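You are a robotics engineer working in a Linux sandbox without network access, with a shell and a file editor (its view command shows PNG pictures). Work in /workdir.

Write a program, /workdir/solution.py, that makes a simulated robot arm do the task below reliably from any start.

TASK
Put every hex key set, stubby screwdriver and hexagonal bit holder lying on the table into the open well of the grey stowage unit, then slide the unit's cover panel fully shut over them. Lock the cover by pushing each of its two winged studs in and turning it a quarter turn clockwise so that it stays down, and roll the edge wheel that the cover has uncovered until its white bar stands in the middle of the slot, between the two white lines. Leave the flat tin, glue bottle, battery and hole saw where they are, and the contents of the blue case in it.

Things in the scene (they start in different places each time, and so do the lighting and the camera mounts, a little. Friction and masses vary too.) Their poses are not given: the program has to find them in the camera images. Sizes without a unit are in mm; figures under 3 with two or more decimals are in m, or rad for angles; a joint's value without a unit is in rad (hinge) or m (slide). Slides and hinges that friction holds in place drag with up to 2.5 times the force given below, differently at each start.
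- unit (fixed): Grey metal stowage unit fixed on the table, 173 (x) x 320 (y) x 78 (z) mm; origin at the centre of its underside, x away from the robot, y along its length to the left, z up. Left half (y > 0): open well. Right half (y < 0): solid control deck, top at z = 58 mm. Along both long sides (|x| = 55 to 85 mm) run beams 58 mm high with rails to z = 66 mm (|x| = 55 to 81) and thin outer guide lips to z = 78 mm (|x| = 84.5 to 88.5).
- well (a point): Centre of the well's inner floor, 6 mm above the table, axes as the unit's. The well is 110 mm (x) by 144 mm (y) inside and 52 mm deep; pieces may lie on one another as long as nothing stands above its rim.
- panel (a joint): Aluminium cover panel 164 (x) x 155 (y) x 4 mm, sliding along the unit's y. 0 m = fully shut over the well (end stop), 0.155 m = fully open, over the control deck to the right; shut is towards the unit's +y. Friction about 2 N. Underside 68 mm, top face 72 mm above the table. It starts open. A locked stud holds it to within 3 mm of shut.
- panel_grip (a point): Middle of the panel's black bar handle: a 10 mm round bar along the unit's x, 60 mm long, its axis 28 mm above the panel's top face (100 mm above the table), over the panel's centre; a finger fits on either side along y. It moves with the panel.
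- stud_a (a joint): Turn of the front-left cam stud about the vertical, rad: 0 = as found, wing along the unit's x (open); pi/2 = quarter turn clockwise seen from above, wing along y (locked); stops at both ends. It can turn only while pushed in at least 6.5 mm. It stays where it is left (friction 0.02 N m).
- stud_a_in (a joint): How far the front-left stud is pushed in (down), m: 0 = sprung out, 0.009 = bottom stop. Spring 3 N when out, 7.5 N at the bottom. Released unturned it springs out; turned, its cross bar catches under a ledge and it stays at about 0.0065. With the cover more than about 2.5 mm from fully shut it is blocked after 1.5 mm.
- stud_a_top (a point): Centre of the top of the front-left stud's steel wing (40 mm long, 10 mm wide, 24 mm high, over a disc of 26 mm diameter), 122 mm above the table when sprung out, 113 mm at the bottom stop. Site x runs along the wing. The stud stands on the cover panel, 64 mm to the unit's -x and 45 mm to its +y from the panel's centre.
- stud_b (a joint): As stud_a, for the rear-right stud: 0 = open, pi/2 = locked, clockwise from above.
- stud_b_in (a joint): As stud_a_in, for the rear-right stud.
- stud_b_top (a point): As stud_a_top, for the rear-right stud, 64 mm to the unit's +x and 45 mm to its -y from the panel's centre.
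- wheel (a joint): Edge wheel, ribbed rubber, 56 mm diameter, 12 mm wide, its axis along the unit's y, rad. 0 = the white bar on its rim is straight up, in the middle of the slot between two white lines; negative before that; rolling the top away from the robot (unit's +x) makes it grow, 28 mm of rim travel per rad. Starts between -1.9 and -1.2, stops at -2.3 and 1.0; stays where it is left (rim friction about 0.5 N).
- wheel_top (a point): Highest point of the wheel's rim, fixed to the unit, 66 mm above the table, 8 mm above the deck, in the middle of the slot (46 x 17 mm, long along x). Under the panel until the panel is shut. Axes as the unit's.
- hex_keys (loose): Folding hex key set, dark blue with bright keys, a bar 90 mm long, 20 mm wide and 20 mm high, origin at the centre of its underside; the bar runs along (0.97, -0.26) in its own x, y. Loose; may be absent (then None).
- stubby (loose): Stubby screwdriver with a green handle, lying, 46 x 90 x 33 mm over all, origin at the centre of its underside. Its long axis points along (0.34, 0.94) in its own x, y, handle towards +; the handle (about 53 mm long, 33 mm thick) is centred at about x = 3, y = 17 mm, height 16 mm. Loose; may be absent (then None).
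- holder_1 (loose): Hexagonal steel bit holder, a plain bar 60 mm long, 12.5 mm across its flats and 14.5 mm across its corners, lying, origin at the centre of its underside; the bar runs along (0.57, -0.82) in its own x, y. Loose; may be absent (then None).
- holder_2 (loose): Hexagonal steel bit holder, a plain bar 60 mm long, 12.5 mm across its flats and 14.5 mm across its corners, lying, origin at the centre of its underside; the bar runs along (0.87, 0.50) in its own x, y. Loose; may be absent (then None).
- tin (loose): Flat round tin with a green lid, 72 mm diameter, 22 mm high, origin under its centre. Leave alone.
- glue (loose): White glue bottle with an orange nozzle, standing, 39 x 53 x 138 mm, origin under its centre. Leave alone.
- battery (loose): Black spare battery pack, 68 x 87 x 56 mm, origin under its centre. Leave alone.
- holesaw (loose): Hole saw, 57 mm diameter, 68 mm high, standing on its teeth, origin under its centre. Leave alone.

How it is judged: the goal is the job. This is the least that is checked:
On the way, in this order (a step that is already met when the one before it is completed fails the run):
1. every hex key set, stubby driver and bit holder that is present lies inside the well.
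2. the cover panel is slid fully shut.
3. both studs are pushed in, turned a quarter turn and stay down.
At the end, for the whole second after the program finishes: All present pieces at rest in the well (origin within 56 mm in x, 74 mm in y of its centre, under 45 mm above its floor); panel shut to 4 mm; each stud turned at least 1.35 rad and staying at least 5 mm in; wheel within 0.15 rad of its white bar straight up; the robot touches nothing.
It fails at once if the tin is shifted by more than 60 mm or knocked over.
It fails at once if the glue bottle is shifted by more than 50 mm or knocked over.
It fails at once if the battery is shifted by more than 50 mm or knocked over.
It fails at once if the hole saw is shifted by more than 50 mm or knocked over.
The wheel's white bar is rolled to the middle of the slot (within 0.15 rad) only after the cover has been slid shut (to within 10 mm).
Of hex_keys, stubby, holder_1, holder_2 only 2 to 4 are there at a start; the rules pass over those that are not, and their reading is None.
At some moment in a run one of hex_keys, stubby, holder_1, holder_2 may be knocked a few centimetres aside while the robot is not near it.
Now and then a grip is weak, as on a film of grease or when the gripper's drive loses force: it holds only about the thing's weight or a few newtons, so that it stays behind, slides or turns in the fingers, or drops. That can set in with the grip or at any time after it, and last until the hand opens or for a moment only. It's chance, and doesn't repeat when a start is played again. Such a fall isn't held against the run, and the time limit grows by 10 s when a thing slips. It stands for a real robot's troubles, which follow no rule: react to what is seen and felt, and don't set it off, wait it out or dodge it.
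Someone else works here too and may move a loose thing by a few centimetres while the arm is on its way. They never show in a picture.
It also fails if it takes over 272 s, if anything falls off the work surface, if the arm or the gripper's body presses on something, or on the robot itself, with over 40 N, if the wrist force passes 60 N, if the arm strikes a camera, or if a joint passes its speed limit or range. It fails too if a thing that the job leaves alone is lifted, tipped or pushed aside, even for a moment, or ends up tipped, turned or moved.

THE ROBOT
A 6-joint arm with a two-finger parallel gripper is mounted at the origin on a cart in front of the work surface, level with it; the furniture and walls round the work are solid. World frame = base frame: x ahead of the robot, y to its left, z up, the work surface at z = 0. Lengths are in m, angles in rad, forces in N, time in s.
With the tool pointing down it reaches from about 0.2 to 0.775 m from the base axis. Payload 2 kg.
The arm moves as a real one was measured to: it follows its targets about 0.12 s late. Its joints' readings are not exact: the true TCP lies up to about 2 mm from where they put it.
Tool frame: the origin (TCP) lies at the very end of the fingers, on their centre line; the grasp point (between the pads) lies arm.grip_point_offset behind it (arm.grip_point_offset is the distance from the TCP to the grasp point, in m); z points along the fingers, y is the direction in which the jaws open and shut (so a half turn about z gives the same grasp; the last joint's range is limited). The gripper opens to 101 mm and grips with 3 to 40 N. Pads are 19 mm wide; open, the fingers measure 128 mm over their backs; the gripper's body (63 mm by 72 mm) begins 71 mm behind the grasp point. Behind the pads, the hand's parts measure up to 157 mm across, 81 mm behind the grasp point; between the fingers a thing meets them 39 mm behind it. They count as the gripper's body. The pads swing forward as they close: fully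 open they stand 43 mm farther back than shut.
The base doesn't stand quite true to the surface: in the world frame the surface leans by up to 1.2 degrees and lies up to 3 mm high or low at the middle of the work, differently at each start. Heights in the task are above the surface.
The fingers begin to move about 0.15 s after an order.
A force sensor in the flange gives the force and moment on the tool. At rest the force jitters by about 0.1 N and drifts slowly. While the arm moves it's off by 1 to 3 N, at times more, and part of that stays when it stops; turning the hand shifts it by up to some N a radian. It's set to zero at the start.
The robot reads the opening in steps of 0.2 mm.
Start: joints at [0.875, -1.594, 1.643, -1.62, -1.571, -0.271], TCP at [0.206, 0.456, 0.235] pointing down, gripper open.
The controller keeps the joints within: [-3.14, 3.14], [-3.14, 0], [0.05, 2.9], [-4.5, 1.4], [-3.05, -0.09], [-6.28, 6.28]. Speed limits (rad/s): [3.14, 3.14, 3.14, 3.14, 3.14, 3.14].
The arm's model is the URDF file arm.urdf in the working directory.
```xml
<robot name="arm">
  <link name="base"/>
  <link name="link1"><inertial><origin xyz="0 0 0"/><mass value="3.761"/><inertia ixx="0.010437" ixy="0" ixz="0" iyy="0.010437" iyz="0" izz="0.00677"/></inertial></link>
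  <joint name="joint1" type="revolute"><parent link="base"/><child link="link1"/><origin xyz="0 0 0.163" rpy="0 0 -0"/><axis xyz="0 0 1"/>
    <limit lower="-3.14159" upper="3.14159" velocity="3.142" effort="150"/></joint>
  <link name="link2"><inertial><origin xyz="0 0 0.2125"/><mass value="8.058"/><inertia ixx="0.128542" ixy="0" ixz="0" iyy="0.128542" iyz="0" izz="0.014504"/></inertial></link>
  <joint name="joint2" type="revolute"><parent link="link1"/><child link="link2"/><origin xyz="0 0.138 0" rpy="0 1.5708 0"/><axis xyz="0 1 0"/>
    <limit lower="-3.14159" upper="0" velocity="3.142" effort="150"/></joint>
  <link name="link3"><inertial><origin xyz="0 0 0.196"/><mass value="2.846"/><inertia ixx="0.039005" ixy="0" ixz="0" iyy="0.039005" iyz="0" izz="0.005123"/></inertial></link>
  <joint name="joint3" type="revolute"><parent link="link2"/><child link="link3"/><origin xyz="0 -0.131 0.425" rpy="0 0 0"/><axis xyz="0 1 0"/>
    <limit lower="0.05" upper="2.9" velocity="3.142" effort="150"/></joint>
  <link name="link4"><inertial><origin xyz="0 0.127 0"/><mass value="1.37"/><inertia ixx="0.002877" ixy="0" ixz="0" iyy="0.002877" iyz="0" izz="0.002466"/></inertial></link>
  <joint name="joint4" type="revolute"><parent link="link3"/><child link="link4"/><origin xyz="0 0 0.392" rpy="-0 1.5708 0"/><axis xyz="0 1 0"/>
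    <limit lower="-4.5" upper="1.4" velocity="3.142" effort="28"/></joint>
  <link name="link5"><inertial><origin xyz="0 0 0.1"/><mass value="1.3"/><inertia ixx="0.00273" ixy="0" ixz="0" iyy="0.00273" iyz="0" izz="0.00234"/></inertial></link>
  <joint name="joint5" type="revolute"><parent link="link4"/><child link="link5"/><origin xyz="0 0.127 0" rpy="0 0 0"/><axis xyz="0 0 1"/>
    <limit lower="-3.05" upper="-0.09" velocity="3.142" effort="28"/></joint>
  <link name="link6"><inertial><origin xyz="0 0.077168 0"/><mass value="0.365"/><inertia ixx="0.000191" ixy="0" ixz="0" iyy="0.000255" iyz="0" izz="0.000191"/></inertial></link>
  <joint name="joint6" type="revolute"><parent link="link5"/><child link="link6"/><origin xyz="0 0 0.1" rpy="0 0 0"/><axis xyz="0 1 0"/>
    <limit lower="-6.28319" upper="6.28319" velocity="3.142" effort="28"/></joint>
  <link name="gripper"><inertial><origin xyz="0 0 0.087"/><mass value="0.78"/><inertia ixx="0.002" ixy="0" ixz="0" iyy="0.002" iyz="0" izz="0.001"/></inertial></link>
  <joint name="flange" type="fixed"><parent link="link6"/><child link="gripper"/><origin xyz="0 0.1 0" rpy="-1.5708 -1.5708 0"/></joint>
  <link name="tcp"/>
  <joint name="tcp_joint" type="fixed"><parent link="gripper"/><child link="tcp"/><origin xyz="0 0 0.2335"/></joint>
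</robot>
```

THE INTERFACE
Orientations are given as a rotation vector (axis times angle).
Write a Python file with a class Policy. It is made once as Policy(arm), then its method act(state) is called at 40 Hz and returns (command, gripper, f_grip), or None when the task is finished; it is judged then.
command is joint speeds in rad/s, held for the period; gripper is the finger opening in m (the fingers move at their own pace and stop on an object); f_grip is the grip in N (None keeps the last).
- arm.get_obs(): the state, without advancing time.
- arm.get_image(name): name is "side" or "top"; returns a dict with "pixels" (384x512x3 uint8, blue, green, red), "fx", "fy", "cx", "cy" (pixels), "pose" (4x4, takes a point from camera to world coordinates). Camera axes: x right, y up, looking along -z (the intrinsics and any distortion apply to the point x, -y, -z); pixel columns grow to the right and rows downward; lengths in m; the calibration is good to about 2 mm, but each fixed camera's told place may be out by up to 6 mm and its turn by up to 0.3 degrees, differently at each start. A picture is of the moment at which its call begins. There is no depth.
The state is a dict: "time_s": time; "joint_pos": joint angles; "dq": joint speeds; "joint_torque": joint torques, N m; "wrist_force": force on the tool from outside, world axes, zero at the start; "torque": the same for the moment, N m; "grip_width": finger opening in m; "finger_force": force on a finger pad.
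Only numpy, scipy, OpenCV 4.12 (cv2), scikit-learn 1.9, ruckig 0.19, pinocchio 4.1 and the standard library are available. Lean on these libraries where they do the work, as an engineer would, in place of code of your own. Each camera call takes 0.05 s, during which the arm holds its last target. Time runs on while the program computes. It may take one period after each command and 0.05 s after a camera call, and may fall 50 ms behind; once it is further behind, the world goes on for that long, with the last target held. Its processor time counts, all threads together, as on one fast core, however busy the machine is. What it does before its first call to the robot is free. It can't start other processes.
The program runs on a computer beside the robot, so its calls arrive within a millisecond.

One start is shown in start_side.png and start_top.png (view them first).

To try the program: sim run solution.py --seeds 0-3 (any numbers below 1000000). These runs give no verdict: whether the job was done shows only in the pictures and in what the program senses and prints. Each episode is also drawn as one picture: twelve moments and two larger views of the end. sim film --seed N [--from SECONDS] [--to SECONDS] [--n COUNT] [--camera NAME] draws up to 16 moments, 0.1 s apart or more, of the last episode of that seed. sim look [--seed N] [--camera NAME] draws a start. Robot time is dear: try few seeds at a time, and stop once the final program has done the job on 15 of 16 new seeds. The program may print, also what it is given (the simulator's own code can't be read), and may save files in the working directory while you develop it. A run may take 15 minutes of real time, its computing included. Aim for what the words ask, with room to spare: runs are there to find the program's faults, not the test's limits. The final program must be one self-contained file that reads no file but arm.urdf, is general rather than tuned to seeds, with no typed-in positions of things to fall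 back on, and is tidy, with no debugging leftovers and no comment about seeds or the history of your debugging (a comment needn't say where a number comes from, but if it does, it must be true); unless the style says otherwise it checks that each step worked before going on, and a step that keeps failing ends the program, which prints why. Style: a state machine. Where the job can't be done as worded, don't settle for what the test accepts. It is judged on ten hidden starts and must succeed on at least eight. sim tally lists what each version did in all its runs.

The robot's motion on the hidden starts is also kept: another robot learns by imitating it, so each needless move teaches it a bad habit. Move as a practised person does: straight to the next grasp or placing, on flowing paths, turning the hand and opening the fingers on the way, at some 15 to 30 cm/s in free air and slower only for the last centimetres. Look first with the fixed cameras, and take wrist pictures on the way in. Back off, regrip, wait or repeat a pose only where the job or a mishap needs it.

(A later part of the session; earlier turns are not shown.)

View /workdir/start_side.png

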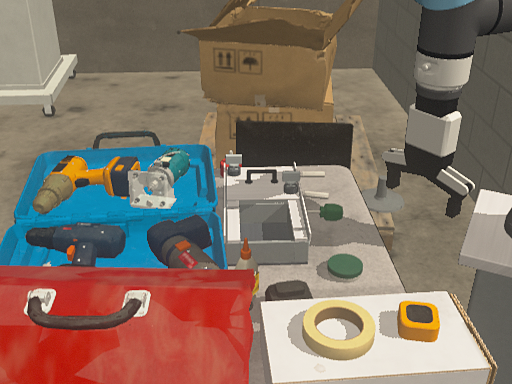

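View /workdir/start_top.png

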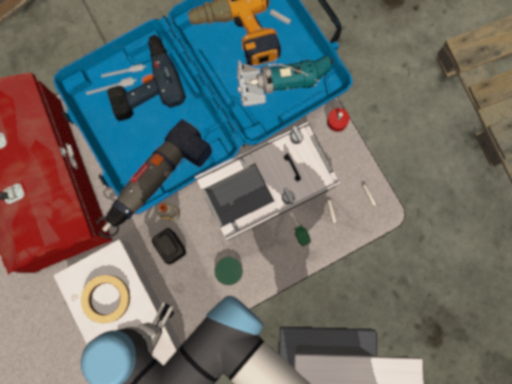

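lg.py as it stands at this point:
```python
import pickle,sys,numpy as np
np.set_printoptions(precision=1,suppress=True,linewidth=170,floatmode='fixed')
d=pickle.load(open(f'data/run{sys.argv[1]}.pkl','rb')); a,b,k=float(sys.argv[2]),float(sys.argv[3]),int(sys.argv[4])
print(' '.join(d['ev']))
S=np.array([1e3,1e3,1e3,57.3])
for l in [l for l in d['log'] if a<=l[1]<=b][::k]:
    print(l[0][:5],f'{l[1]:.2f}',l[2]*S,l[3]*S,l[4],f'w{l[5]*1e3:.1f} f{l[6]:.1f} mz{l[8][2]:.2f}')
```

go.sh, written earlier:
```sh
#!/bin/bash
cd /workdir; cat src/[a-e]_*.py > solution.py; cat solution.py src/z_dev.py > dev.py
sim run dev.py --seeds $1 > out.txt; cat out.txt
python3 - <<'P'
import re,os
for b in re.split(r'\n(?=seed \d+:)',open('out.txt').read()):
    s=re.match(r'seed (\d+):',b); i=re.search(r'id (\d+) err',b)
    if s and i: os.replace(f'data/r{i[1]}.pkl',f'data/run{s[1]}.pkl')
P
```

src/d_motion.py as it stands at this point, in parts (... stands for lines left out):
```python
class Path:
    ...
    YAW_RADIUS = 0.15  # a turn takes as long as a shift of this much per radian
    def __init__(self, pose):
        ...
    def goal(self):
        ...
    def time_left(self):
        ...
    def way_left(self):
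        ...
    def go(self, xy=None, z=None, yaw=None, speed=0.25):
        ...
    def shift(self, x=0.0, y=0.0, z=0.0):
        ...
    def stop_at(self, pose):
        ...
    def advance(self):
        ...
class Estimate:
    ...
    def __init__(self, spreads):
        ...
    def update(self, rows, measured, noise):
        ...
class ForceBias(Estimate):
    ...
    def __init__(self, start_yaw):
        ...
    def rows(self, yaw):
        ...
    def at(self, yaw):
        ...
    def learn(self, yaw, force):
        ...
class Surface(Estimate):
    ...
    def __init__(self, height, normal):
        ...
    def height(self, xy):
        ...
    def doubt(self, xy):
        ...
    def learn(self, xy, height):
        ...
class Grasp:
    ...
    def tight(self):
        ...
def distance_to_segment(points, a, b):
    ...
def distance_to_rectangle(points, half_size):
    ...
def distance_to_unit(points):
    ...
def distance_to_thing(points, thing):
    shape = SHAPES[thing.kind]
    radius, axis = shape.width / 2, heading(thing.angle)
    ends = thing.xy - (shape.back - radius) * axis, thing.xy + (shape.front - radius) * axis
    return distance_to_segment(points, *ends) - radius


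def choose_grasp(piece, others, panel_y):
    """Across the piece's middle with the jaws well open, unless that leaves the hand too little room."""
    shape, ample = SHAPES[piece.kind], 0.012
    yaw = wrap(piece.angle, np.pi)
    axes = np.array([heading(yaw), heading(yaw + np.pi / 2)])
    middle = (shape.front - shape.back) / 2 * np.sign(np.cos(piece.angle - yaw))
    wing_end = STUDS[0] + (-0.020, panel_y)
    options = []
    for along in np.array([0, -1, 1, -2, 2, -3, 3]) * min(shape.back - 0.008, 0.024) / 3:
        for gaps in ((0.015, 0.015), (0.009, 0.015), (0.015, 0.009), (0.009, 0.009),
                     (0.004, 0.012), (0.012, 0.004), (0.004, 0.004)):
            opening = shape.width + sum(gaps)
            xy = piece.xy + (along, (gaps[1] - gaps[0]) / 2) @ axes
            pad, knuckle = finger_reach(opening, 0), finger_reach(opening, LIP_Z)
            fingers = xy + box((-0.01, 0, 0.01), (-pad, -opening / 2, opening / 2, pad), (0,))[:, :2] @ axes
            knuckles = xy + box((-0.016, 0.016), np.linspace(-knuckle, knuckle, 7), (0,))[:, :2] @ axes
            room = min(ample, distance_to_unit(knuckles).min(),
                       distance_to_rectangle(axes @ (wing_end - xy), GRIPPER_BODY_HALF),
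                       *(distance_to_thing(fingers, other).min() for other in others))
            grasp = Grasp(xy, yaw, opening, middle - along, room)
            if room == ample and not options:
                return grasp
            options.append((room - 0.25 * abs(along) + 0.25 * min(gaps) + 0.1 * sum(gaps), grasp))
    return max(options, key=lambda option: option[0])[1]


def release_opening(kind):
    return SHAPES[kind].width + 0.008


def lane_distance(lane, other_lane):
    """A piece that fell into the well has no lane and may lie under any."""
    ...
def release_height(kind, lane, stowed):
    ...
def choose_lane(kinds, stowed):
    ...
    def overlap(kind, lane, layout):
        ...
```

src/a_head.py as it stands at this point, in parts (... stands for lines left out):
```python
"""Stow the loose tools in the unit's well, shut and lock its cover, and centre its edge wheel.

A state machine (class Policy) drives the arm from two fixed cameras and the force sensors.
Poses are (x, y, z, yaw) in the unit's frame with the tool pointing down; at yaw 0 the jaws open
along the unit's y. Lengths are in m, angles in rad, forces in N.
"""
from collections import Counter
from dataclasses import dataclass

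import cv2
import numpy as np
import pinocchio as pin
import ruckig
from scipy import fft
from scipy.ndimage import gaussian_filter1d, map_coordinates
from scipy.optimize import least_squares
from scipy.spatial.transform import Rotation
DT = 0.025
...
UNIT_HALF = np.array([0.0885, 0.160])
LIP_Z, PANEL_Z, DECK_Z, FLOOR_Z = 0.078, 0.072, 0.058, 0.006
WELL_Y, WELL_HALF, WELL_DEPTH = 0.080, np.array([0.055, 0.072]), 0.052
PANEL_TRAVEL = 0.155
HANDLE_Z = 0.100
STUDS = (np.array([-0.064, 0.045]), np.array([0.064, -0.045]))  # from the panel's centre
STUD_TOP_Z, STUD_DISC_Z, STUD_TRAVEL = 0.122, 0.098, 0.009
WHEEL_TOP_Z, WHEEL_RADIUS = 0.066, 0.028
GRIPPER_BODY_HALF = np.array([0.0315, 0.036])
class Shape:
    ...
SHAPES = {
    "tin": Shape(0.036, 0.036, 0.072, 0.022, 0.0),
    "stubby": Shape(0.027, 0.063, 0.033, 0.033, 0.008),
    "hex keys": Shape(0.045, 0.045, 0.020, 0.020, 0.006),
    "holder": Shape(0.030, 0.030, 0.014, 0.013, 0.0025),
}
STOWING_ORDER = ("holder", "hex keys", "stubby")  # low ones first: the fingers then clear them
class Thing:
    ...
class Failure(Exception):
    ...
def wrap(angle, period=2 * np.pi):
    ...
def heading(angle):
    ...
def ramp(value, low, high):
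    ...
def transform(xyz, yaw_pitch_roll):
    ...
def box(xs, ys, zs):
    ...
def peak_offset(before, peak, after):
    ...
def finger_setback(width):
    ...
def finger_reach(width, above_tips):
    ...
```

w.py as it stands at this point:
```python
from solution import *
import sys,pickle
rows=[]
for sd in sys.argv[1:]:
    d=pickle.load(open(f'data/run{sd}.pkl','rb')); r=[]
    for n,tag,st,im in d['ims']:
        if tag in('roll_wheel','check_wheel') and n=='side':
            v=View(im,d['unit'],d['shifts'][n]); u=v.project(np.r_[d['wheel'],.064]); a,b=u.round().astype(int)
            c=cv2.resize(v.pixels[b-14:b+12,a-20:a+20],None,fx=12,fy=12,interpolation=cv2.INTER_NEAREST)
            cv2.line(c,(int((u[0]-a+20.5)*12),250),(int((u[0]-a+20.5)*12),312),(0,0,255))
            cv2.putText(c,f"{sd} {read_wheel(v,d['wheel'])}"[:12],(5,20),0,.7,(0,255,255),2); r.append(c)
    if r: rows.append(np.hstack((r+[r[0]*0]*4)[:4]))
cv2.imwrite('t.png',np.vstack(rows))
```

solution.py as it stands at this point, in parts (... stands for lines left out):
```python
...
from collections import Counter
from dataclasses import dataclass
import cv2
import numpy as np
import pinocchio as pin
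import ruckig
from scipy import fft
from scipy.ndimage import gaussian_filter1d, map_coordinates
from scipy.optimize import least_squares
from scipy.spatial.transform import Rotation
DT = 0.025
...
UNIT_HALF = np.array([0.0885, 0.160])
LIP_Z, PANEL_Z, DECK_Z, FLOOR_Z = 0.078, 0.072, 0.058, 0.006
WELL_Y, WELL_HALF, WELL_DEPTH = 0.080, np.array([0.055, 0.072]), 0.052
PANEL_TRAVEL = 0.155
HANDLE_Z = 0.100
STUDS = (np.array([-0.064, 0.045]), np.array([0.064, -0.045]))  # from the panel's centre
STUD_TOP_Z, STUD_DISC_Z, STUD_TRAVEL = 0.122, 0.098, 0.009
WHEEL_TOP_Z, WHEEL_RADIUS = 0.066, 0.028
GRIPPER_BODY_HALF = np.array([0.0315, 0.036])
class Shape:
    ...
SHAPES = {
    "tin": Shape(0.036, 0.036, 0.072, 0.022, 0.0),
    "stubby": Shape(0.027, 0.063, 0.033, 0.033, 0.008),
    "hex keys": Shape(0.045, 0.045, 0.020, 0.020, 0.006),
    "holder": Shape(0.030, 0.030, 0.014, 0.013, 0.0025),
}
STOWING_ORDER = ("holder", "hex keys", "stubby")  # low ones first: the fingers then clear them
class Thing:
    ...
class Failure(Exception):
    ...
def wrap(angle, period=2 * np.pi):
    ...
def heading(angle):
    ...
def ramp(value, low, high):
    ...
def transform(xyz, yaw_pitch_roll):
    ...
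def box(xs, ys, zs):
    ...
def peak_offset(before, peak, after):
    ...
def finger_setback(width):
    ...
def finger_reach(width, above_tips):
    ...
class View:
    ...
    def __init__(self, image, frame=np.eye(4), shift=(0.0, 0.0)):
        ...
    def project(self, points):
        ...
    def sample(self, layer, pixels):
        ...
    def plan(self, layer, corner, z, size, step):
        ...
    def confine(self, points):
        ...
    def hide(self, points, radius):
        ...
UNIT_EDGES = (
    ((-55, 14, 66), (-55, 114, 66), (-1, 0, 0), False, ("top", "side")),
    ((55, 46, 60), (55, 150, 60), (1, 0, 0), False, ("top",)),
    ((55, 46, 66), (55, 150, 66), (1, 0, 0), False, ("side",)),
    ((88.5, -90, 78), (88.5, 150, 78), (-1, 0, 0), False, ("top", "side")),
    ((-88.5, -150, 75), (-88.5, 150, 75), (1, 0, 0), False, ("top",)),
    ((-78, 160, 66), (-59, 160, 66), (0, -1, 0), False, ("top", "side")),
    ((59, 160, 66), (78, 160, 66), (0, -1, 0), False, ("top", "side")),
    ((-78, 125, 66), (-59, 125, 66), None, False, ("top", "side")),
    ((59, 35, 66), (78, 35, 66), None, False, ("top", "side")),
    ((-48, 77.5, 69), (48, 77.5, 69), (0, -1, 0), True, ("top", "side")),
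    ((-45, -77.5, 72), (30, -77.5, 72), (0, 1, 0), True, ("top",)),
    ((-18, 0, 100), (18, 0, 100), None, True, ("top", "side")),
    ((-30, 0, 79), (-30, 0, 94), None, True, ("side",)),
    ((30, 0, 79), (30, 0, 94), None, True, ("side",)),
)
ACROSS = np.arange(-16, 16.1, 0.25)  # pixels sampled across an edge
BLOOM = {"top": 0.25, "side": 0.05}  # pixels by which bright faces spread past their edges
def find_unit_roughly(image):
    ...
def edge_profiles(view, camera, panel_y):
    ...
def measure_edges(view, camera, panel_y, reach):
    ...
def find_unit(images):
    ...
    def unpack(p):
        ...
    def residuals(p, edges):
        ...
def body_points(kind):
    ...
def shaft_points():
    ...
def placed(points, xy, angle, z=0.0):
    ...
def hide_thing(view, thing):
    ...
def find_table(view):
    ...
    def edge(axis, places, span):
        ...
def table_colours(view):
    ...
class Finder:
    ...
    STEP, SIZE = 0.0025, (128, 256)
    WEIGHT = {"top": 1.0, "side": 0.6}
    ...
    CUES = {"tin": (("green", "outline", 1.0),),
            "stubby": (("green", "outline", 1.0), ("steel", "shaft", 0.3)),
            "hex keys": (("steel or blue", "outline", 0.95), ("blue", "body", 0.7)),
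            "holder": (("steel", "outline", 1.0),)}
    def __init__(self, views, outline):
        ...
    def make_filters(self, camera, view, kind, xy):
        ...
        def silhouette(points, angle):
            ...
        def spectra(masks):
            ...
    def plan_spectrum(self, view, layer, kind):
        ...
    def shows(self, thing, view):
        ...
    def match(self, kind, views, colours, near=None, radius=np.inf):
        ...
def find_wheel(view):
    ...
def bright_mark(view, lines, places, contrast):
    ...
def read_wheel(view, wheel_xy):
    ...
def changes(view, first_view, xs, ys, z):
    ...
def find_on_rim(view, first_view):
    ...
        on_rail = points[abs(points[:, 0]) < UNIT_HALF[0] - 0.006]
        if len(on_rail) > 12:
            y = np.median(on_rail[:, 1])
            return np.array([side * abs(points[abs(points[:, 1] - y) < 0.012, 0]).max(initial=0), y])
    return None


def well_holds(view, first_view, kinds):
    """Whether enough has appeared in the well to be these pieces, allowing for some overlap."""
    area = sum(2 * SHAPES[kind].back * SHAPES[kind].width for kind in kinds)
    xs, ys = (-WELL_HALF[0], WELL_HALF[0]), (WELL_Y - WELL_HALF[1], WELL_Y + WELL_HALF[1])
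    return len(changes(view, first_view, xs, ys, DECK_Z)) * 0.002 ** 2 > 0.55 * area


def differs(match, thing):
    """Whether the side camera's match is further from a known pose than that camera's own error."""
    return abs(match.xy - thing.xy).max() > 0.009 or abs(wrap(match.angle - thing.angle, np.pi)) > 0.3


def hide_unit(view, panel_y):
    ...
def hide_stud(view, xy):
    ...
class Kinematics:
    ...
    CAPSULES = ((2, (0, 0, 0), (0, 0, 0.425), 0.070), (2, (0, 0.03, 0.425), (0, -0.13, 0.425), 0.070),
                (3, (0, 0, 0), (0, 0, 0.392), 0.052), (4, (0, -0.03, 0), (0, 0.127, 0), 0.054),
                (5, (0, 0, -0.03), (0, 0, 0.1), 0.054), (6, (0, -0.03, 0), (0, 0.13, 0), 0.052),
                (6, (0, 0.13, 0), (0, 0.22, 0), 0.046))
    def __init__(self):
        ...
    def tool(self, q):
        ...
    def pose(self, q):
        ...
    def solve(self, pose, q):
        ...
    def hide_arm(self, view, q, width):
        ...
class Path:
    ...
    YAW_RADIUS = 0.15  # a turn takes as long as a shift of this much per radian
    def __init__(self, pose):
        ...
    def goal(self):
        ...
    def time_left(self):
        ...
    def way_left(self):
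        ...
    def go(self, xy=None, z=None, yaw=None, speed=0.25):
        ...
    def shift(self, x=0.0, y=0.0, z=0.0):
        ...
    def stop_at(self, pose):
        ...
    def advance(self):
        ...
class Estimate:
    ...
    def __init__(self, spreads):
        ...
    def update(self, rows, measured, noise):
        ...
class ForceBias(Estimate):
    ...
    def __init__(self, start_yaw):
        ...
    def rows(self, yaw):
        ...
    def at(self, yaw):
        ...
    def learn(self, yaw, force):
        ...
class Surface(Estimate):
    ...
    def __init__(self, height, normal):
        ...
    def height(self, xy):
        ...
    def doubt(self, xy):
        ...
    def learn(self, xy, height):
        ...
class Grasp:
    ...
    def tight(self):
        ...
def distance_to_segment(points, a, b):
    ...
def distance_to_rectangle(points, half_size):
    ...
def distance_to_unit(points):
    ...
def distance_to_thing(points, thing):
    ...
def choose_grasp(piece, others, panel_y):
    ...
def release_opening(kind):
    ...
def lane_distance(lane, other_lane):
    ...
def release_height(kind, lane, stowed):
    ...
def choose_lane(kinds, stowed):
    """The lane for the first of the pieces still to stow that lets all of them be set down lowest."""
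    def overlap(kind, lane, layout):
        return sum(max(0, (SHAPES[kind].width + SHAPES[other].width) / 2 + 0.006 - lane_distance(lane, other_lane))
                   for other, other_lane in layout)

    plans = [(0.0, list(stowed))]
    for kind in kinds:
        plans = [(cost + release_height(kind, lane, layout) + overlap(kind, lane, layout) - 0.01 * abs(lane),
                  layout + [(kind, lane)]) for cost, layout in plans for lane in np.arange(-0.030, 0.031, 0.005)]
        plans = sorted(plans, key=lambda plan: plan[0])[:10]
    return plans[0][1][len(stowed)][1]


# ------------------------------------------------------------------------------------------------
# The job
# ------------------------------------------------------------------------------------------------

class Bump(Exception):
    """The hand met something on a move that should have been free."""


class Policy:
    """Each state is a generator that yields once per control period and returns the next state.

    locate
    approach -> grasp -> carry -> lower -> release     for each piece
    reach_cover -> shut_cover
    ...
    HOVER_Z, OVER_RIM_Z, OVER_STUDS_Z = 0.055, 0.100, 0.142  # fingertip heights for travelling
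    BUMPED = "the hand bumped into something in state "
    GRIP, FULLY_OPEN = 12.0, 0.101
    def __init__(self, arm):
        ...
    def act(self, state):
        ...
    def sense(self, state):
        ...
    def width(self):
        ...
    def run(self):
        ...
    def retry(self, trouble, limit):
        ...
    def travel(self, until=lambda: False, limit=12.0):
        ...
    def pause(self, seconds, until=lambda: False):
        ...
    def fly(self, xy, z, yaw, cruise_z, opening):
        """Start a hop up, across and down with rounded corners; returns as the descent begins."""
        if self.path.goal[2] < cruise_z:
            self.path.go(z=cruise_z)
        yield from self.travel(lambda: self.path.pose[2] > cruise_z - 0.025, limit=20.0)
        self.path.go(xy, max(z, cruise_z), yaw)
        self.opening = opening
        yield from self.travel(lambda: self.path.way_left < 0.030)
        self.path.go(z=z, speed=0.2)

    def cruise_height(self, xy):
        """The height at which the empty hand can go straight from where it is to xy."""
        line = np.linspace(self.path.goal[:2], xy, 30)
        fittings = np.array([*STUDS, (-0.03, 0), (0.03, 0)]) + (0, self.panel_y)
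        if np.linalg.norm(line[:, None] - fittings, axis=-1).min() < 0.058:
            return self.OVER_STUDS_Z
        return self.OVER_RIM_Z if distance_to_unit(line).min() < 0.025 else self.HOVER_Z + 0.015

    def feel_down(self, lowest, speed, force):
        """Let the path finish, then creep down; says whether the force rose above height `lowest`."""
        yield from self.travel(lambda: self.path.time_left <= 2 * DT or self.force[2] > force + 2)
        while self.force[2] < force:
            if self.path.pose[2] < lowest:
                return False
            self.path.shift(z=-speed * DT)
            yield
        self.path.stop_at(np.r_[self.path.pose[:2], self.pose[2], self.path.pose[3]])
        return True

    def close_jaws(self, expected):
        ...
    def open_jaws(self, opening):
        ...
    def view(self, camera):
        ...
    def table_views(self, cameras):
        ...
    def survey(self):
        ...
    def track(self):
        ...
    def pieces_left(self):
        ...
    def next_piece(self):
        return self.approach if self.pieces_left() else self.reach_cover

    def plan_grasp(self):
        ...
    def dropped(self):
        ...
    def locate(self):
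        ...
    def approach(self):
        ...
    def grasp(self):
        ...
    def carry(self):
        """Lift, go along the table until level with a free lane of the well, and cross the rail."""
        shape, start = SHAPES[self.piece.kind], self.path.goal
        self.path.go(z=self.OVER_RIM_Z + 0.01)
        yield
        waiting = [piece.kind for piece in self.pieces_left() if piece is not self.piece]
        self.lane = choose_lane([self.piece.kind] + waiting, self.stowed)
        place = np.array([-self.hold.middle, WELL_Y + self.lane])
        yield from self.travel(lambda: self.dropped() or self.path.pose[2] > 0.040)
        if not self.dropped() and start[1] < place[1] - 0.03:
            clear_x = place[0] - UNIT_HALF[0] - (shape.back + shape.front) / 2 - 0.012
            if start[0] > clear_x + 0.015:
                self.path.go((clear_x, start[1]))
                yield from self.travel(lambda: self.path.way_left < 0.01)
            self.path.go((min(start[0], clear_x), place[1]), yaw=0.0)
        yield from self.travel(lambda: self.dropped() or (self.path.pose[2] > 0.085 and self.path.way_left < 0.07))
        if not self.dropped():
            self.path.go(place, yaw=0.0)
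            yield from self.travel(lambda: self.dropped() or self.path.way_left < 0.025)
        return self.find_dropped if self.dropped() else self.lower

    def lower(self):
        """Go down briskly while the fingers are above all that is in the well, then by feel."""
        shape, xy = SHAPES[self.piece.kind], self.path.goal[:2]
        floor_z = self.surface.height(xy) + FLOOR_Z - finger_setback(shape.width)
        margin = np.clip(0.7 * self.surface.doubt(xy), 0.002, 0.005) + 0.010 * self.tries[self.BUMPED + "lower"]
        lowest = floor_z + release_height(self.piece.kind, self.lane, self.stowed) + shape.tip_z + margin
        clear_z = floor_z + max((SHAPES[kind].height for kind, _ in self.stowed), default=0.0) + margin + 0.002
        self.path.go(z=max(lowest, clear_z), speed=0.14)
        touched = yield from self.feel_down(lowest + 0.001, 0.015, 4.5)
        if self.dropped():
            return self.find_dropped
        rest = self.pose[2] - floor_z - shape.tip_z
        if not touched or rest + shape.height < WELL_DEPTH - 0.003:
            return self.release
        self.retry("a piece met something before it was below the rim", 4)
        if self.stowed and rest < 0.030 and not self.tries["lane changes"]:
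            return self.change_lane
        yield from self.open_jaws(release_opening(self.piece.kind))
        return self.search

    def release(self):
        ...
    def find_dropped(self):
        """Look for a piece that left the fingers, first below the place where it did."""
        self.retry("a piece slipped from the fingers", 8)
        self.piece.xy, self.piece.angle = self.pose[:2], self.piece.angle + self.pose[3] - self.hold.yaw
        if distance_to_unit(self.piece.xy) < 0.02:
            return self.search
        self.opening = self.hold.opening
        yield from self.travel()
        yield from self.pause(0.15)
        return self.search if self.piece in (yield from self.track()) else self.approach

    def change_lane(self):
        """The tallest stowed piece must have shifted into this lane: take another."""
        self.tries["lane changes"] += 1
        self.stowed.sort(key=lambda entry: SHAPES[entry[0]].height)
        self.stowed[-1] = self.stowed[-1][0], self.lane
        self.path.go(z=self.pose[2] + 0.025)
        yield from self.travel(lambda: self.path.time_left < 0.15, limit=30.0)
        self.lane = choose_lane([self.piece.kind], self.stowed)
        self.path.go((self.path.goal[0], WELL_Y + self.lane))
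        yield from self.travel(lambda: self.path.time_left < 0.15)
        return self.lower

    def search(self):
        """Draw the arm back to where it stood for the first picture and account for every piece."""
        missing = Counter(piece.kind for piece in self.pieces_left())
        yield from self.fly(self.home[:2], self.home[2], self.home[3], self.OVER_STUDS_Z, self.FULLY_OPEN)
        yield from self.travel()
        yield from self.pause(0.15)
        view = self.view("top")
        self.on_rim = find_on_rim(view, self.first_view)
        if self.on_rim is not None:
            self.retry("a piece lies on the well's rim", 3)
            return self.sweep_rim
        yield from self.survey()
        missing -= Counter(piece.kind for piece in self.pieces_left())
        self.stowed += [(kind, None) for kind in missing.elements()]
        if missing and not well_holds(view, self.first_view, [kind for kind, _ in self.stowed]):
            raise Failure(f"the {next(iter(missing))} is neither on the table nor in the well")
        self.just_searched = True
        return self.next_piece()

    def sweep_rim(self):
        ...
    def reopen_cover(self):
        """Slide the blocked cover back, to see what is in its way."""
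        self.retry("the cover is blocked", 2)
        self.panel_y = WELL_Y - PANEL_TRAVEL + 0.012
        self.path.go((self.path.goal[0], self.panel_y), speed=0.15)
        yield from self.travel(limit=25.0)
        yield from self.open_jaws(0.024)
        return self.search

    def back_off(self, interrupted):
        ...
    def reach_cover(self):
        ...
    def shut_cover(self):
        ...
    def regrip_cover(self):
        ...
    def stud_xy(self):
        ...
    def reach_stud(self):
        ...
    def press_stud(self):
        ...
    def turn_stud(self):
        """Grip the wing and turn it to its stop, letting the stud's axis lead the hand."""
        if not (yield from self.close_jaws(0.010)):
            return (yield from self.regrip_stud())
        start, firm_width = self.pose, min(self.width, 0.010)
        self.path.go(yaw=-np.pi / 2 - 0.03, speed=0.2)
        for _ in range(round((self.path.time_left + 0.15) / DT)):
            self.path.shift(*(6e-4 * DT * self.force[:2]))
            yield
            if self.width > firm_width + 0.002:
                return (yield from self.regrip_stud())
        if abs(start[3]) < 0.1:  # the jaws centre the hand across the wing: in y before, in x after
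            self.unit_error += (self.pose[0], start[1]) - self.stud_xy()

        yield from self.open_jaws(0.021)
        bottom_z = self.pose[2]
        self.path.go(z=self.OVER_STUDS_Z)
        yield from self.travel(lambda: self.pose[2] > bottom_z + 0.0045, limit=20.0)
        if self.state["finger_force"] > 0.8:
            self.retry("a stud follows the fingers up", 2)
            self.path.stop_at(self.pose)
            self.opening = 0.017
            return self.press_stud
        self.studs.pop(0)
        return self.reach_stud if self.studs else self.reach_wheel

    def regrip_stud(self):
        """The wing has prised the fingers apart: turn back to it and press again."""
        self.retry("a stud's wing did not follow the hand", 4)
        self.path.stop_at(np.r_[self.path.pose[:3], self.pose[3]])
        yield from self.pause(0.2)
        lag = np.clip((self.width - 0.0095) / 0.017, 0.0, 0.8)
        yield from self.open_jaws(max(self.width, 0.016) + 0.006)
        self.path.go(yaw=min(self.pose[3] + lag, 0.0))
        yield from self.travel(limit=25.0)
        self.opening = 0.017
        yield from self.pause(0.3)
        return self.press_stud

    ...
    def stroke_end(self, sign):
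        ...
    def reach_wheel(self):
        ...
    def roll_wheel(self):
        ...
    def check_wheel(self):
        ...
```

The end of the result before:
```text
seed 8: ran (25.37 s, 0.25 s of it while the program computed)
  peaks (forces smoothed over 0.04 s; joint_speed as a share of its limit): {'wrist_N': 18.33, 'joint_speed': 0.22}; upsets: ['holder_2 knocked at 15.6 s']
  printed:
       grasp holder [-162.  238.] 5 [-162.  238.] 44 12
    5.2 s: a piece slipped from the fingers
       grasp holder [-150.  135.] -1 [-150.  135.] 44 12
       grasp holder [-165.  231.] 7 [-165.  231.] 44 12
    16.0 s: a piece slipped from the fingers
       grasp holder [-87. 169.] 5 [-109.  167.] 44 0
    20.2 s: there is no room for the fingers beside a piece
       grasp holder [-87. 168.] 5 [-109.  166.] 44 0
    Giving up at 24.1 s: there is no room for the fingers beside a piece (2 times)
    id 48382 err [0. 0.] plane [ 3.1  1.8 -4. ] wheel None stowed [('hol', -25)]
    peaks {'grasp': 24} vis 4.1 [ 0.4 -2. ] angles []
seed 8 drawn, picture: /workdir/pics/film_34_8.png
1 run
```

```bash
cd /workdir; python3 - <<'E'
s=open('src/d_motion.py').read()
a=s.index('def choose_grasp'); b=s.index('def release_opening')
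s=s[:a]+'''def choose_grasp(piece, others, panel_y):
    """Across the piece's middle with the jaws well open, unless that leaves the hand too little room."""
    shape, ample = SHAPES[piece.kind], 0.012
    piece_yaw = wrap(piece.angle, np.pi)
    middle = (shape.front - shape.back) / 2 * np.sign(np.cos(piece.angle - piece_yaw))
    wing_end = STUDS[0] + (-0.020, panel_y)
    offsets = np.array([0, -1, 1, -2, 2, -3, 3]) / 3 * (0.016 if piece.kind == "stubby" else 0.028)
    finger_gaps = ((0.015, 0.015), (0.009, 0.009), (0.005, 0.014), (0.014, 0.005), (0.005, 0.005))
    options = []
    for along, gaps, skew in product(offsets, finger_gaps, (0.0, -0.12, 0.12)):
        yaw, opening = piece_yaw + skew, shape.width + sum(gaps)
        axes = np.array([heading(yaw), heading(yaw + np.pi / 2)])
        xy = piece.xy + along * heading(piece_yaw) + (gaps[1] - gaps[0]) / 2 * axes[1]
        pad, knuckle = finger_reach(opening, 0), finger_reach(opening, LIP_Z)
        fingers = xy + box((-0.01, 0, 0.01), (-pad, -opening / 2, opening / 2, pad), (0,))[:, :2] @ axes
        knuckles = xy + box((-0.016, 0.016), np.linspace(-knuckle, knuckle, 7), (0,))[:, :2] @ axes
        room = min(ample, distance_to_unit(knuckles).min(),
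                   distance_to_rectangle(axes @ (wing_end - xy), GRIPPER_BODY_HALF),
                   *(distance_to_thing(fingers, other).min() for other in others))
        grasp = Grasp(xy, yaw, opening, middle - along, room)
        if room == ample and not options:
            return grasp
        options.append((room - 0.25 * abs(along) - 0.015 * abs(skew) + 0.25 * min(gaps) + 0.1 * sum(gaps), grasp))
    return max(options, key=lambda option: option[0])[1]


'''+s[b:]
open('src/d_motion.py','w').write(s)
s=open('src/a_head.py').read()
s=s.replace("import dataclass\n","import dataclass\nfrom itertools import product\n")
open('src/a_head.py','w').write(s)
E
./go.sh 8 | uniq; python3 - <<'E'
import pickle,cv2,numpy as np
from solution import *
r=[]
for sd in (8,9):
  d=pickle.load(open(f'data/run{sd}.pkl','rb')); last=-9
  for n,tag,st,im in d['ims']:
    if n=='top' and tag in('search','reach_cover') and st['time_s']>last+1:
        last=st['time_s']; v=View(im,d['unit'],d['shifts'][n]); c=v.plan(v.pixels,(-.28,-.3),.03,(400,600),.001)
        cv2.putText(c,f"{sd} {tag} {st['time_s']:.1f}",(5,20),0,.6,(0,255,255),2); r.append(c)
r+=[r[0]*0]*(-len(r)%3)
cv2.imwrite('t.png',np.vstack([np.hstack(r[i:i+3]) for i in range(0,len(r),3)]))
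E
```

View /workdir/t.png

```text
seed 8: ran (30.52 s, 0.22 s of it while the program computed)
  peaks (forces smoothed over 0.04 s; joint_speed as a share of its limit): {'wrist_N': 29.39, 'joint_speed': 0.22}; upsets: ['holder_2 knocked at 15.6 s']
  printed:
       grasp holder [-162.  238.] 5 [-162.  238.] 44 12
    5.2 s: a piece slipped from the fingers
       grasp holder [-150.  135.] 0 [-150.  135.] 44 12
       grasp holder [-168.  244.] 0 [-168.  244.] 44 12
    16.0 s: a piece slipped from the fingers
       grasp holder [-88. 183.] -5 [-116.  185.] 44 12
       grasp hex keys [-159.   29.] -4 [-159.   29.] 50 12
    29.2 s: a piece slipped from the fingers
    29.2 s: the hand bumped into something in state search
    id 48382 err [0. 0.] plane [ 3.1  1.8 -4. ] wheel None stowed [('hol', -25), ('hol', 20)]
    peaks {'grasp': 24, 'back_off': 35} vis 4.1 [ 0.4 -2. ] angles []
seed 8 drawn, picture: /workdir/pics/film_35_8.png
1 run
```

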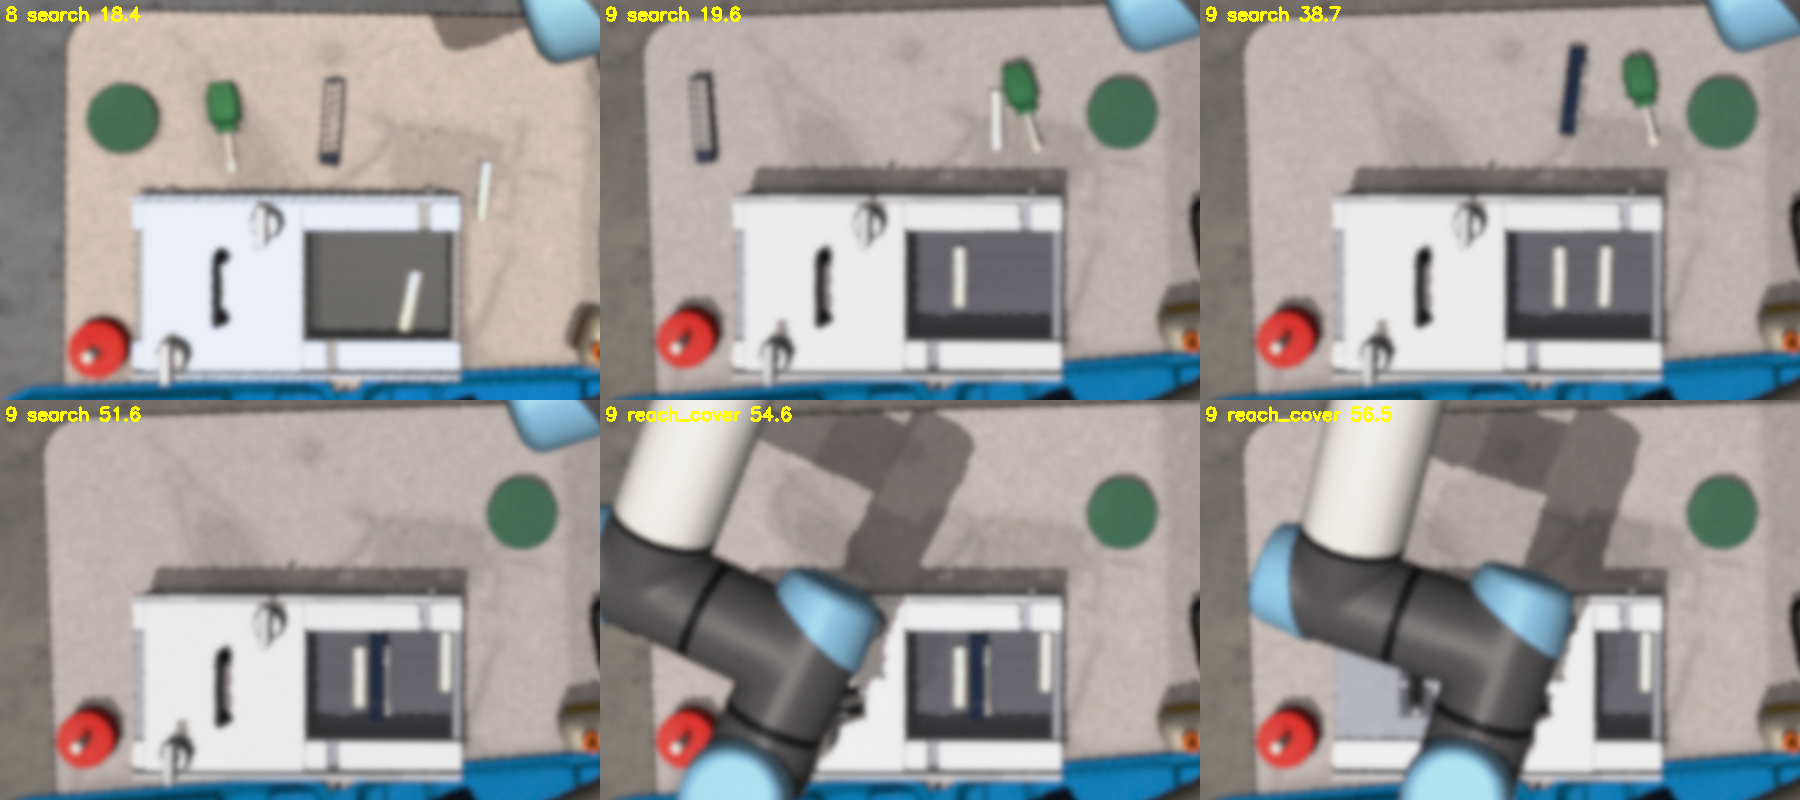

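```bash
cd /workdir; python3 lg.py 9 47.4 49 4; python3 lg.py 8 28.5 29.4 2|tail -n +2; sim film --seed 9 --from 47.8 --to 49.6 --n 12 --camera side; sim film --seed 8 --from 28.7 --to 30.4 --n 8 --camera side
```

View /workdir/pics/film_32_9.png

```text
locate@0.0 approach@0.7 grasp@2.9 carry@4.5 find_dropped@5.4 approach@6.4 grasp@8.0 carry@9.1 lower@10.4 release@11.3 approach@11.6 grasp@13.8 carry@15.4 find_dropped@17.2 search@17.2 approach@19.8 grasp@21.7 carry@22.6 lower@23.9 release@25.5 approach@25.7 grasp@28.6 carry@29.6 find_dropped@30.0 approach@31.7 grasp@33.3 carry@34.3 find_dropped@36.3 search@36.3 approach@39.0 grasp@40.9 carry@41.9 lower@43.3 release@44.2 approach@44.5 grasp@46.3 carry@47.3 find_dropped@48.4 search@49.3 reach_cover@51.8 shut_cover@55.1 reach_cover@56.5 shut_cover@57.0 reach_stud@58.5 press_stud@59.7 turn_stud@60.7 press_stud@61.6 turn_stud@61.8 reach_stud@64.3 press_stud@65.9 turn_stud@67.0 reach_wheel@69.5 roll_wheel@70.2 check_wheel@72.3 roll_wheel@73.0 check_wheel@74.3
carry 47.41 [-200.0  139.1    6.8   11.9] [-199.8  139.1    5.8   11.9] [-0.4 -0.0  3.2] w32.2 f12.3 mz0.02
carry 47.51 [-200.0  139.1   14.5   11.9] [-200.1  139.2    6.6   11.9] [ 0.3 -0.7 -0.8] w32.2 f12.1 mz0.03
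carry 47.61 [-200.0  139.1   31.2   11.9] [-200.3  139.2   12.2   11.9] [ 0.1  0.6 -1.5] w32.2 f12.1 mz0.03
carry 47.71 [-200.0  139.1   54.7   11.9] [-200.3  139.2   25.9   11.9] [ 0.3  0.4 -1.8] w32.2 f12.1 mz0.02
carry 47.81 [-200.0  139.1   79.0   11.9] [-200.0  139.1   47.0   11.9] [ 0.3 -0.7 -1.8] w32.2 f12.1 mz0.04
carry 47.91 [-199.8  139.1   97.8   11.9] [-199.7  139.1   70.7   11.9] [-0.4 -0.4 -1.7] w32.2 f12.1 mz0.04
carry 48.01 [-196.1  138.4  107.7   11.7] [-199.3  139.0   91.1   11.9] [0.2 0.2 0.7] w32.2 f12.1 mz0.03
carry 48.11 [-184.2  136.2  110.0   10.9] [-196.6  138.6  103.9   11.7] [-1.1  0.7  0.9] w34.2 f0.0 mz0.03
carry 48.21 [-163.9  132.4  110.0    9.6] [-187.3  136.8  109.0   11.1] [-1.3  0.8  1.2] w44.0 f0.0 mz0.04
carry 48.31 [-139.6  127.8  110.0    8.0] [-170.0  133.6  110.1   10.0] [-0.5  1.4 -0.5] w32.8 f0.0 mz0.03
find_ 48.41 [-115.1  123.2  110.0    6.4] [-147.4  129.3  110.3    8.5] [-0.7 -0.6 -1.5] w20.2 f0.0 mz0.03
find_ 48.51 [-90.6 118.6 110.0   4.8] [-123.3  124.8  110.3    6.9] [ 1.2 -0.7 -0.2] w7.4 f0.0 mz0.03
find_ 48.61 [-66.1 114.0 110.0   3.2] [-98.8 120.2 110.3   5.3] [0.3 0.1 1.8] w12.4 f0.0 mz0.04
find_ 48.71 [-43.0 109.7 110.0   1.6] [-74.3 115.6 110.3   3.7] [-0.7  0.2 -1.1] w25.2 f0.0 mz0.04
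find_ 48.81 [-26.7 106.6 110.0   0.6] [-51.0 111.2 110.2   2.2] [ 1.0 -0.5 -0.7] w37.8 f0.0 mz0.05
find_ 48.91 [-19.1 105.2 110.0   0.1] [-32.7 107.7 110.0   1.0] [ 0.1 -1.3 -0.1] w50.6 f0.0 mz0.04
lower 28.52 [-0.0 75.0 95.1 -0.0] [ -6.0  74.9 107.1   0.0] [ 1.7  0.0 -0.6] w0.0 f0.0 mz-0.05
lower 28.57 [ 0.0 75.0 88.3 -0.0] [ -2.8  74.9 103.5   0.0] [ 0.6 -0.8  0.7] w0.0 f0.0 mz-0.05
lower 28.62 [ 0.0 75.0 81.3 -0.0] [-1.1 74.9 98.4  0.0] [ 1.0 -1.1  0.7] w-0.0 f0.0 mz-0.05
lower 28.67 [ 0.0 75.0 74.4 -0.0] [-0.4 75.0 92.3  0.0] [ 0.3  0.1 -0.2] w-0.0 f0.0 mz-0.06
lower 28.72 [ 0.0 75.0 67.4 -0.0] [-0.1 75.0 85.7  0.0] [0.0 0.3 0.7] w-0.0 f0.0 mz-0.05
lower 28.77 [ 0.0 75.0 60.5 -0.0] [ 0.0 75.0 78.9  0.0] [-0.1 -0.2  0.6] w-0.0 f0.0 mz-0.06
lower 28.82 [ 0.0 75.0 53.6 -0.0] [ 0.0 75.0 72.1  0.0] [-0.3  0.5  0.6] w-0.0 f0.0 mz-0.05
lower 28.87 [ 0.0 75.0 46.6 -0.0] [ 0.1 75.0 65.1  0.0] [ 1.3  0.0 -0.1] w-0.0 f0.0 mz-0.05
lower 28.92 [ 0.0 75.0 39.8 -0.0] [ 0.1 75.0 58.2  0.0] [ 1.0 -1.1 -0.1] w-0.0 f0.0 mz-0.05
lower 28.97 [ 0.0 75.0 33.5 -0.0] [ 0.1 75.0 51.3  0.0] [0.5 0.5 1.8] w-0.0 f0.0 mz-0.05
lower 29.02 [ 0.0 75.0 28.7 -0.0] [ 0.1 75.0 44.4  0.0] [ 0.8 -1.1  0.3] w-0.0 f0.0 mz-0.05
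lower 29.07 [ 0.0 75.0 26.0 -0.0] [-0.0 75.0 38.0 -0.0] [-0.2 -0.6 -0.3] w-0.0 f0.0 mz-0.05
lower 29.12 [ 0.0 75.0 25.0 -0.0] [-0.1 75.0 32.7 -0.0] [-0.3  0.5 -0.3] w-0.0 f0.0 mz-0.05
lower 29.17 [ 0.0 75.0 24.1 -0.0] [-0.2 75.1 28.8 -0.0] [ 0.4  0.3 -0.4] w-0.0 f0.0 mz-0.05
back_ 29.22 [-0.1 75.0 26.5 -0.0] [-0.1 75.0 26.5 -0.0] [-8.8  3.8 33.6] w0.0 f19.6 mz-0.03
picture: /workdir/pics/part_2_9.png
picture: /workdir/pics/part_3_8.png
```

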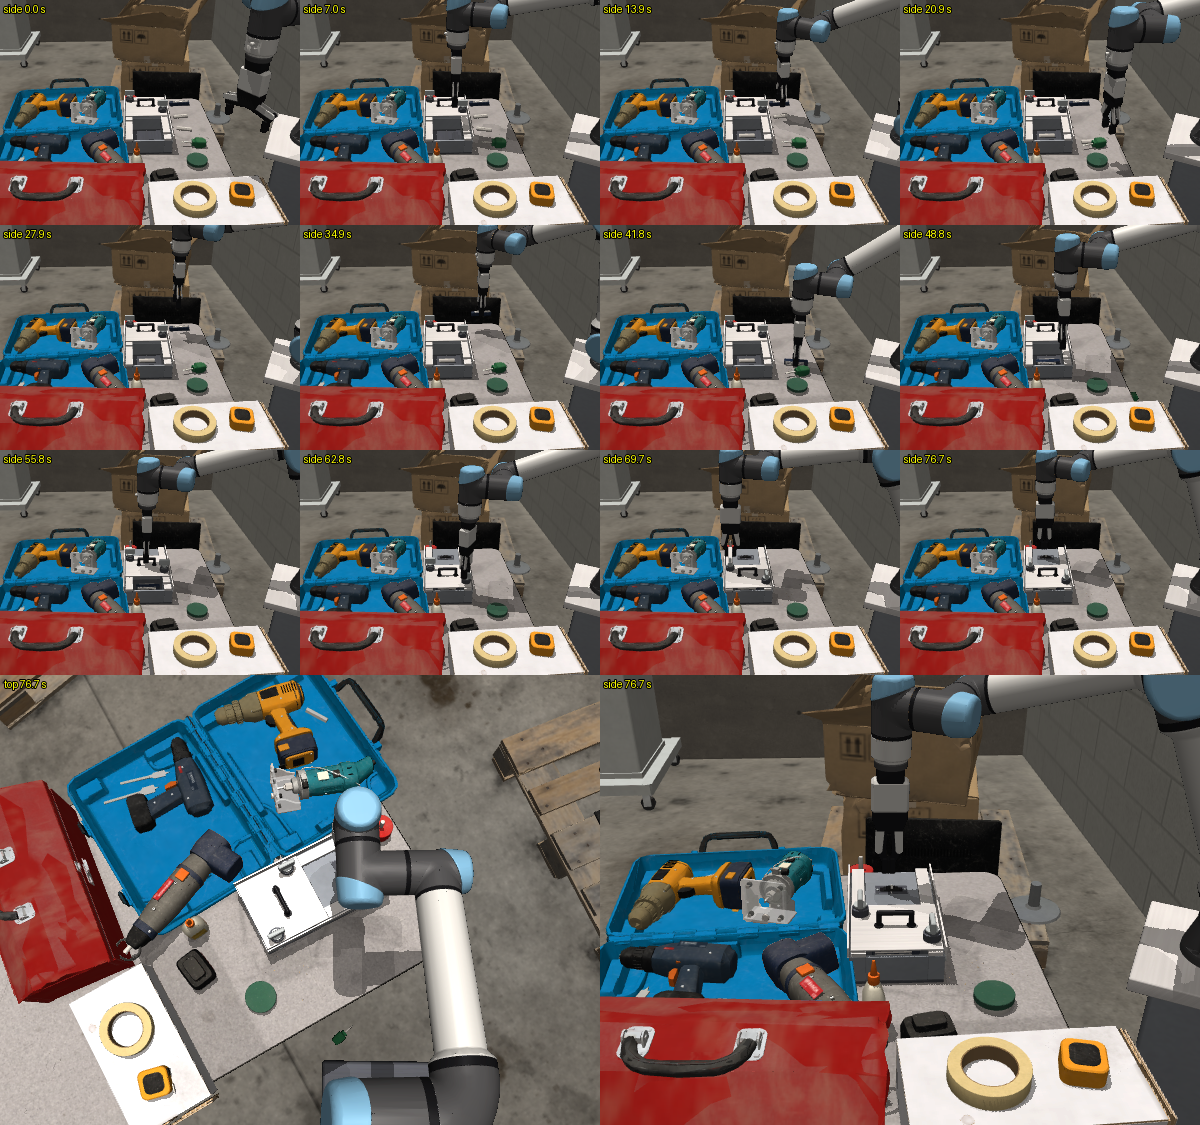

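```bash
cd /workdir; python3 - <<'E'
s=open('src/e_policy.py').read()
a=s.index('        """Lift, go along the table'); b=s.index('    def lower(self)')
s=s[:a]+'''        """Go low along the table until level with a free lane of the well, then up over the rail."""
        shape, start = SHAPES[self.piece.kind], self.path.goal
        table_z = self.surface.height(start[:2])
        along_table = start[1] < WELL_Y - 0.055
        self.path.go(z=table_z + (self.HOVER_Z if along_table else self.OVER_RIM_Z))
        yield
        waiting = [piece.kind for piece in self.pieces_left() if piece is not self.piece]
        self.lane = choose_lane([self.piece.kind] + waiting, self.stowed)
        place = np.array([-self.hold.middle, WELL_Y + self.lane])

        def reached(condition):
            yield from self.travel(lambda: self.dropped() or condition())
            return not self.dropped()

        if along_table and (yield from reached(lambda: self.path.pose[2] > table_z + 0.025)):
            clear_x = place[0] - UNIT_HALF[0] - (shape.back + shape.front) / 2 - 0.014
            self.path.go((min(start[0], clear_x), start[1]))
            if (yield from reached(lambda: self.path.way_left < 0.008)):
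                self.path.go((min(start[0], clear_x), place[1]), yaw=0.0)
            if (yield from reached(lambda: self.path.way_left < 0.12)):
                self.path.go(z=table_z + self.OVER_RIM_Z)
        if (yield from reached(lambda: self.path.pose[2] > table_z + 0.080 and self.path.way_left < 0.06)):
            self.path.go(place, yaw=0.0)
        return self.lower if (yield from reached(lambda: self.path.way_left < 0.020)) else self.find_dropped

'''+s[b:]
s=s.replace('''    def feel_down(self, lowest, speed, force):''','''    def feel_down(self, lowest, speed, force, abort=lambda: False):''')
s=s.replace("or self.force[2] > force + 2)","or self.force[2] > force + 2 or abort())").replace("            if self.path.pose[2] < lowest:\n","            if self.path.pose[2] < lowest or abort():\n")
s=s.replace('''0.015, 4.5)
        if self.dropped():
            return self.find_dropped
''','''0.015, 4.5, abort=self.dropped)
        if self.dropped():
            self.path.stop_at(self.pose)
            return self.find_dropped
''')
s=s.replace('''        if distance_to_unit(self.piece.xy) < 0.02:
''','''        if distance_to_unit(self.piece.xy) < 0 and self.pose[2] < DECK_Z - 0.015:  # it was below the rim
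            return self.release
        if distance_to_unit(self.piece.xy) < 0.02:
''')
s=s.replace("self.path.pose[2] > cruise_z - 0.025, limit=20.0)","self.path.pose[2] > cruise_z - 0.025, limit=self.LEAVING)").replace("limit=20.0","limit=self.LEAVING").replace("limit=25.0","limit=self.LEAVING").replace("limit=30.0","limit=self.LEAVING")
s=s.replace("    BUMPED =","    LEAVING = 40.0  # the force limit while the hand draws away from a contact\n    BUMPED =")
s=s.replace("yield from self.travel(limit=self.LEAVING)\n        yield from self.open_jaws(0.024)\n        return self.search","yield from self.travel(limit=20.0)\n        yield from self.open_jaws(0.024)\n        return self.search")
open('src/e_policy.py','w').write(s)
E
cat src/[a-e]_*.py > solution.py; python3 - <<'E'
import pickle,cv2,numpy as np
from solution import *
for sd in (5,8,9):
  d=pickle.load(open(f'data/run{sd}.pkl','rb')); last=-9; f=View(d['ims'][0][3],d['unit'],d['shifts']['top'])
  for n,tag,st,im in d['ims']:
    if n=='top' and tag in('search',) and st['time_s']>last+1:
        last=st['time_s']; v=View(im,d['unit'],d['shifts'][n])
        P=changes(v,f,(-.055,.055),(.008,.152),DECK_Z); print(sd,last,len(P)*4,find_on_rim(v,f),len(changes(v,f,(-.083,-.06),(.03,.16),LIP_Z)))
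E
```

```text
5 22.925 3836 None 0
8 18.3667 1044 None 0
9 19.5583 976 None 0
9 38.7333 1960 None 0
9 51.5583 3220 None 0
```

```bash
cd /workdir; python3 - <<'E'
s=open('src/b_vision.py').read()
a=s.index('def well_holds'); b=s.index('def differs')
s=s[:a]+'''def well_holds(view, first_view, kind, holders):
    """Whether a piece of this kind shows in the well, where that many holders should now lie."""
    xs, ys = (-WELL_HALF[0], WELL_HALF[0]), (WELL_Y - WELL_HALF[1], WELL_Y + WELL_HALF[1])
    points = changes(view, first_view, xs, ys, DECK_Z)
    pixels = view.project(np.c_[points, np.full(len(points), DECK_Z)])
    blue, green, red = (np.log((view.sample(view.pixels[..., channel], pixels) + 5)
                               / (view.sample(first_view.pixels[..., channel], pixels) + 5)) for channel in range(3))
    cell = 0.002 ** 2
    if kind == "stubby":
        return np.sum((green > red + 0.25) & (green > blue + 0.05)) * cell > 400e-6
    if kind == "hex keys" and np.sum(blue > np.maximum(green, red) + 0.08) * cell > 60e-6:
        return True
    bare_holders = holders - 0.6 if kind == "holder" else 1.2 * holders + 1
    return len(points) * cell > bare_holders * 2 * SHAPES["holder"].back * SHAPES["holder"].width


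'''+s[b:]
open('src/b_vision.py','w').write(s)
s=open('src/e_policy.py').read()
s=s.replace('''        if missing and not well_holds(view, self.first_view, [kind for kind, _ in self.stowed]):
            raise Failure(f"the {next(iter(missing))} is neither on the table nor in the well")
''','''        for kind in missing:
            if not well_holds(view, self.first_view, kind, [entry[0] for entry in self.stowed].count("holder")):
                raise Failure(f"a piece ({kind}) is neither on the table nor in the well")
''')
open('src/e_policy.py','w').write(s)
E
cat src/[a-e]_*.py > solution.py; python3 - <<'E'
import pickle,cv2,numpy as np
from solution import *
for sd in (5,8,9):
  d=pickle.load(open(f'data/run{sd}.pkl','rb')); last=-9; f=View(d['ims'][0][3],d['unit'],d['shifts']['top'])
  print(well_holds(f,f,'stubby',0))
  for n,tag,st,im in d['ims']:
    if n=='top' and tag in('search',) and st['time_s']>last+1:
        last=st['time_s']; v=View(im,d['unit'],d['shifts'][n])
        print(sd,last,[bool(well_holds(v,f,*a)) for a in(('holder',1),('holder',2),('hex keys',2),('stubby',2))])
E
cat > inject.py <<'E'
N=Counter(); STOP=False
def inject(s,r):
    v,w,f=r; k=s.piece and s.piece.kind; p=s.path.pose; t=s.state['time_s']
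    if s.tag in('carry','lower'):
        if k=='holder' and not N['a'] and p[0]>-.118 and p[2]>.09: N['a']=t
        if k=='hex keys' and not N['b'] and p[0]>-.112 and p[2]>.09: N['b']=t
        if k=='stubby' and not N['c'] and p[0]>-.125 and p[2]>.09: N['c']=t
    for n in 'abc':
        if N[n] and t<N[n]+.05: w=s.held_width+.012
    return v,w,f
E
./go.sh 10-11
```

```text
False
5 22.925 [True, True, True, True]
False
8 18.3667 [True, False, False, False]
False
9 19.5583 [True, False, False, False]
9 38.7333 [True, True, False, False]
9 51.5583 [True, True, True, False]
seed 10: ran (58.93 s, 0.41 s of it while the program computed)
  peaks (forces smoothed over 0.04 s; joint_speed as a share of its limit): {'wrist_N': 19.13, 'joint_speed': 0.56}; upsets: ['stubby knocked at 16.2 s']
  printed:
    8.0 s: a piece slipped from the fingers
    12.7 s: a piece slipped from the fingers
    19.6 s: the fingers did not close on the piece
    30.8 s: a piece slipped from the fingers
    id 80761 err [-1.2 -4.7] plane [ 4.2 -0.7 15.4] wheel [ -1.  -79.5] stowed [('hol', -25), ('hex', None), ('stu', 25)]
    peaks {'grasp': 19, 'release': 33, 'reach_cover': 12, 'shut_cover': 13, 'turn_stud': 20, 'roll_wheel': 12} vis 1.1 [-0.4  7.2] angles [-0.396, 0.008]
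seed 11: ran (17.05 s, 0.5 s of it while the program computed)
  peaks (forces smoothed over 0.04 s; joint_speed as a share of its limit): {'wrist_N': 11.06, 'joint_speed': 0.28}
  printed:
    6.5 s: a piece slipped from the fingers
    11.1 s: there is no room for the fingers beside a piece
    Giving up at 15.8 s: there is no room for the fingers beside a piece (2 times)
    id 63812 err [0. 0.] plane [-0.7 11.  -9.6] wheel None stowed []
    peaks {'grasp': 15} vis 1.1 [ 9.2 -9.9] angles []
seed 10 drawn, picture: /workdir/pics/film_37_10.png
seed 11 drawn, picture: /workdir/pics/film_37_11.png
2 run
```

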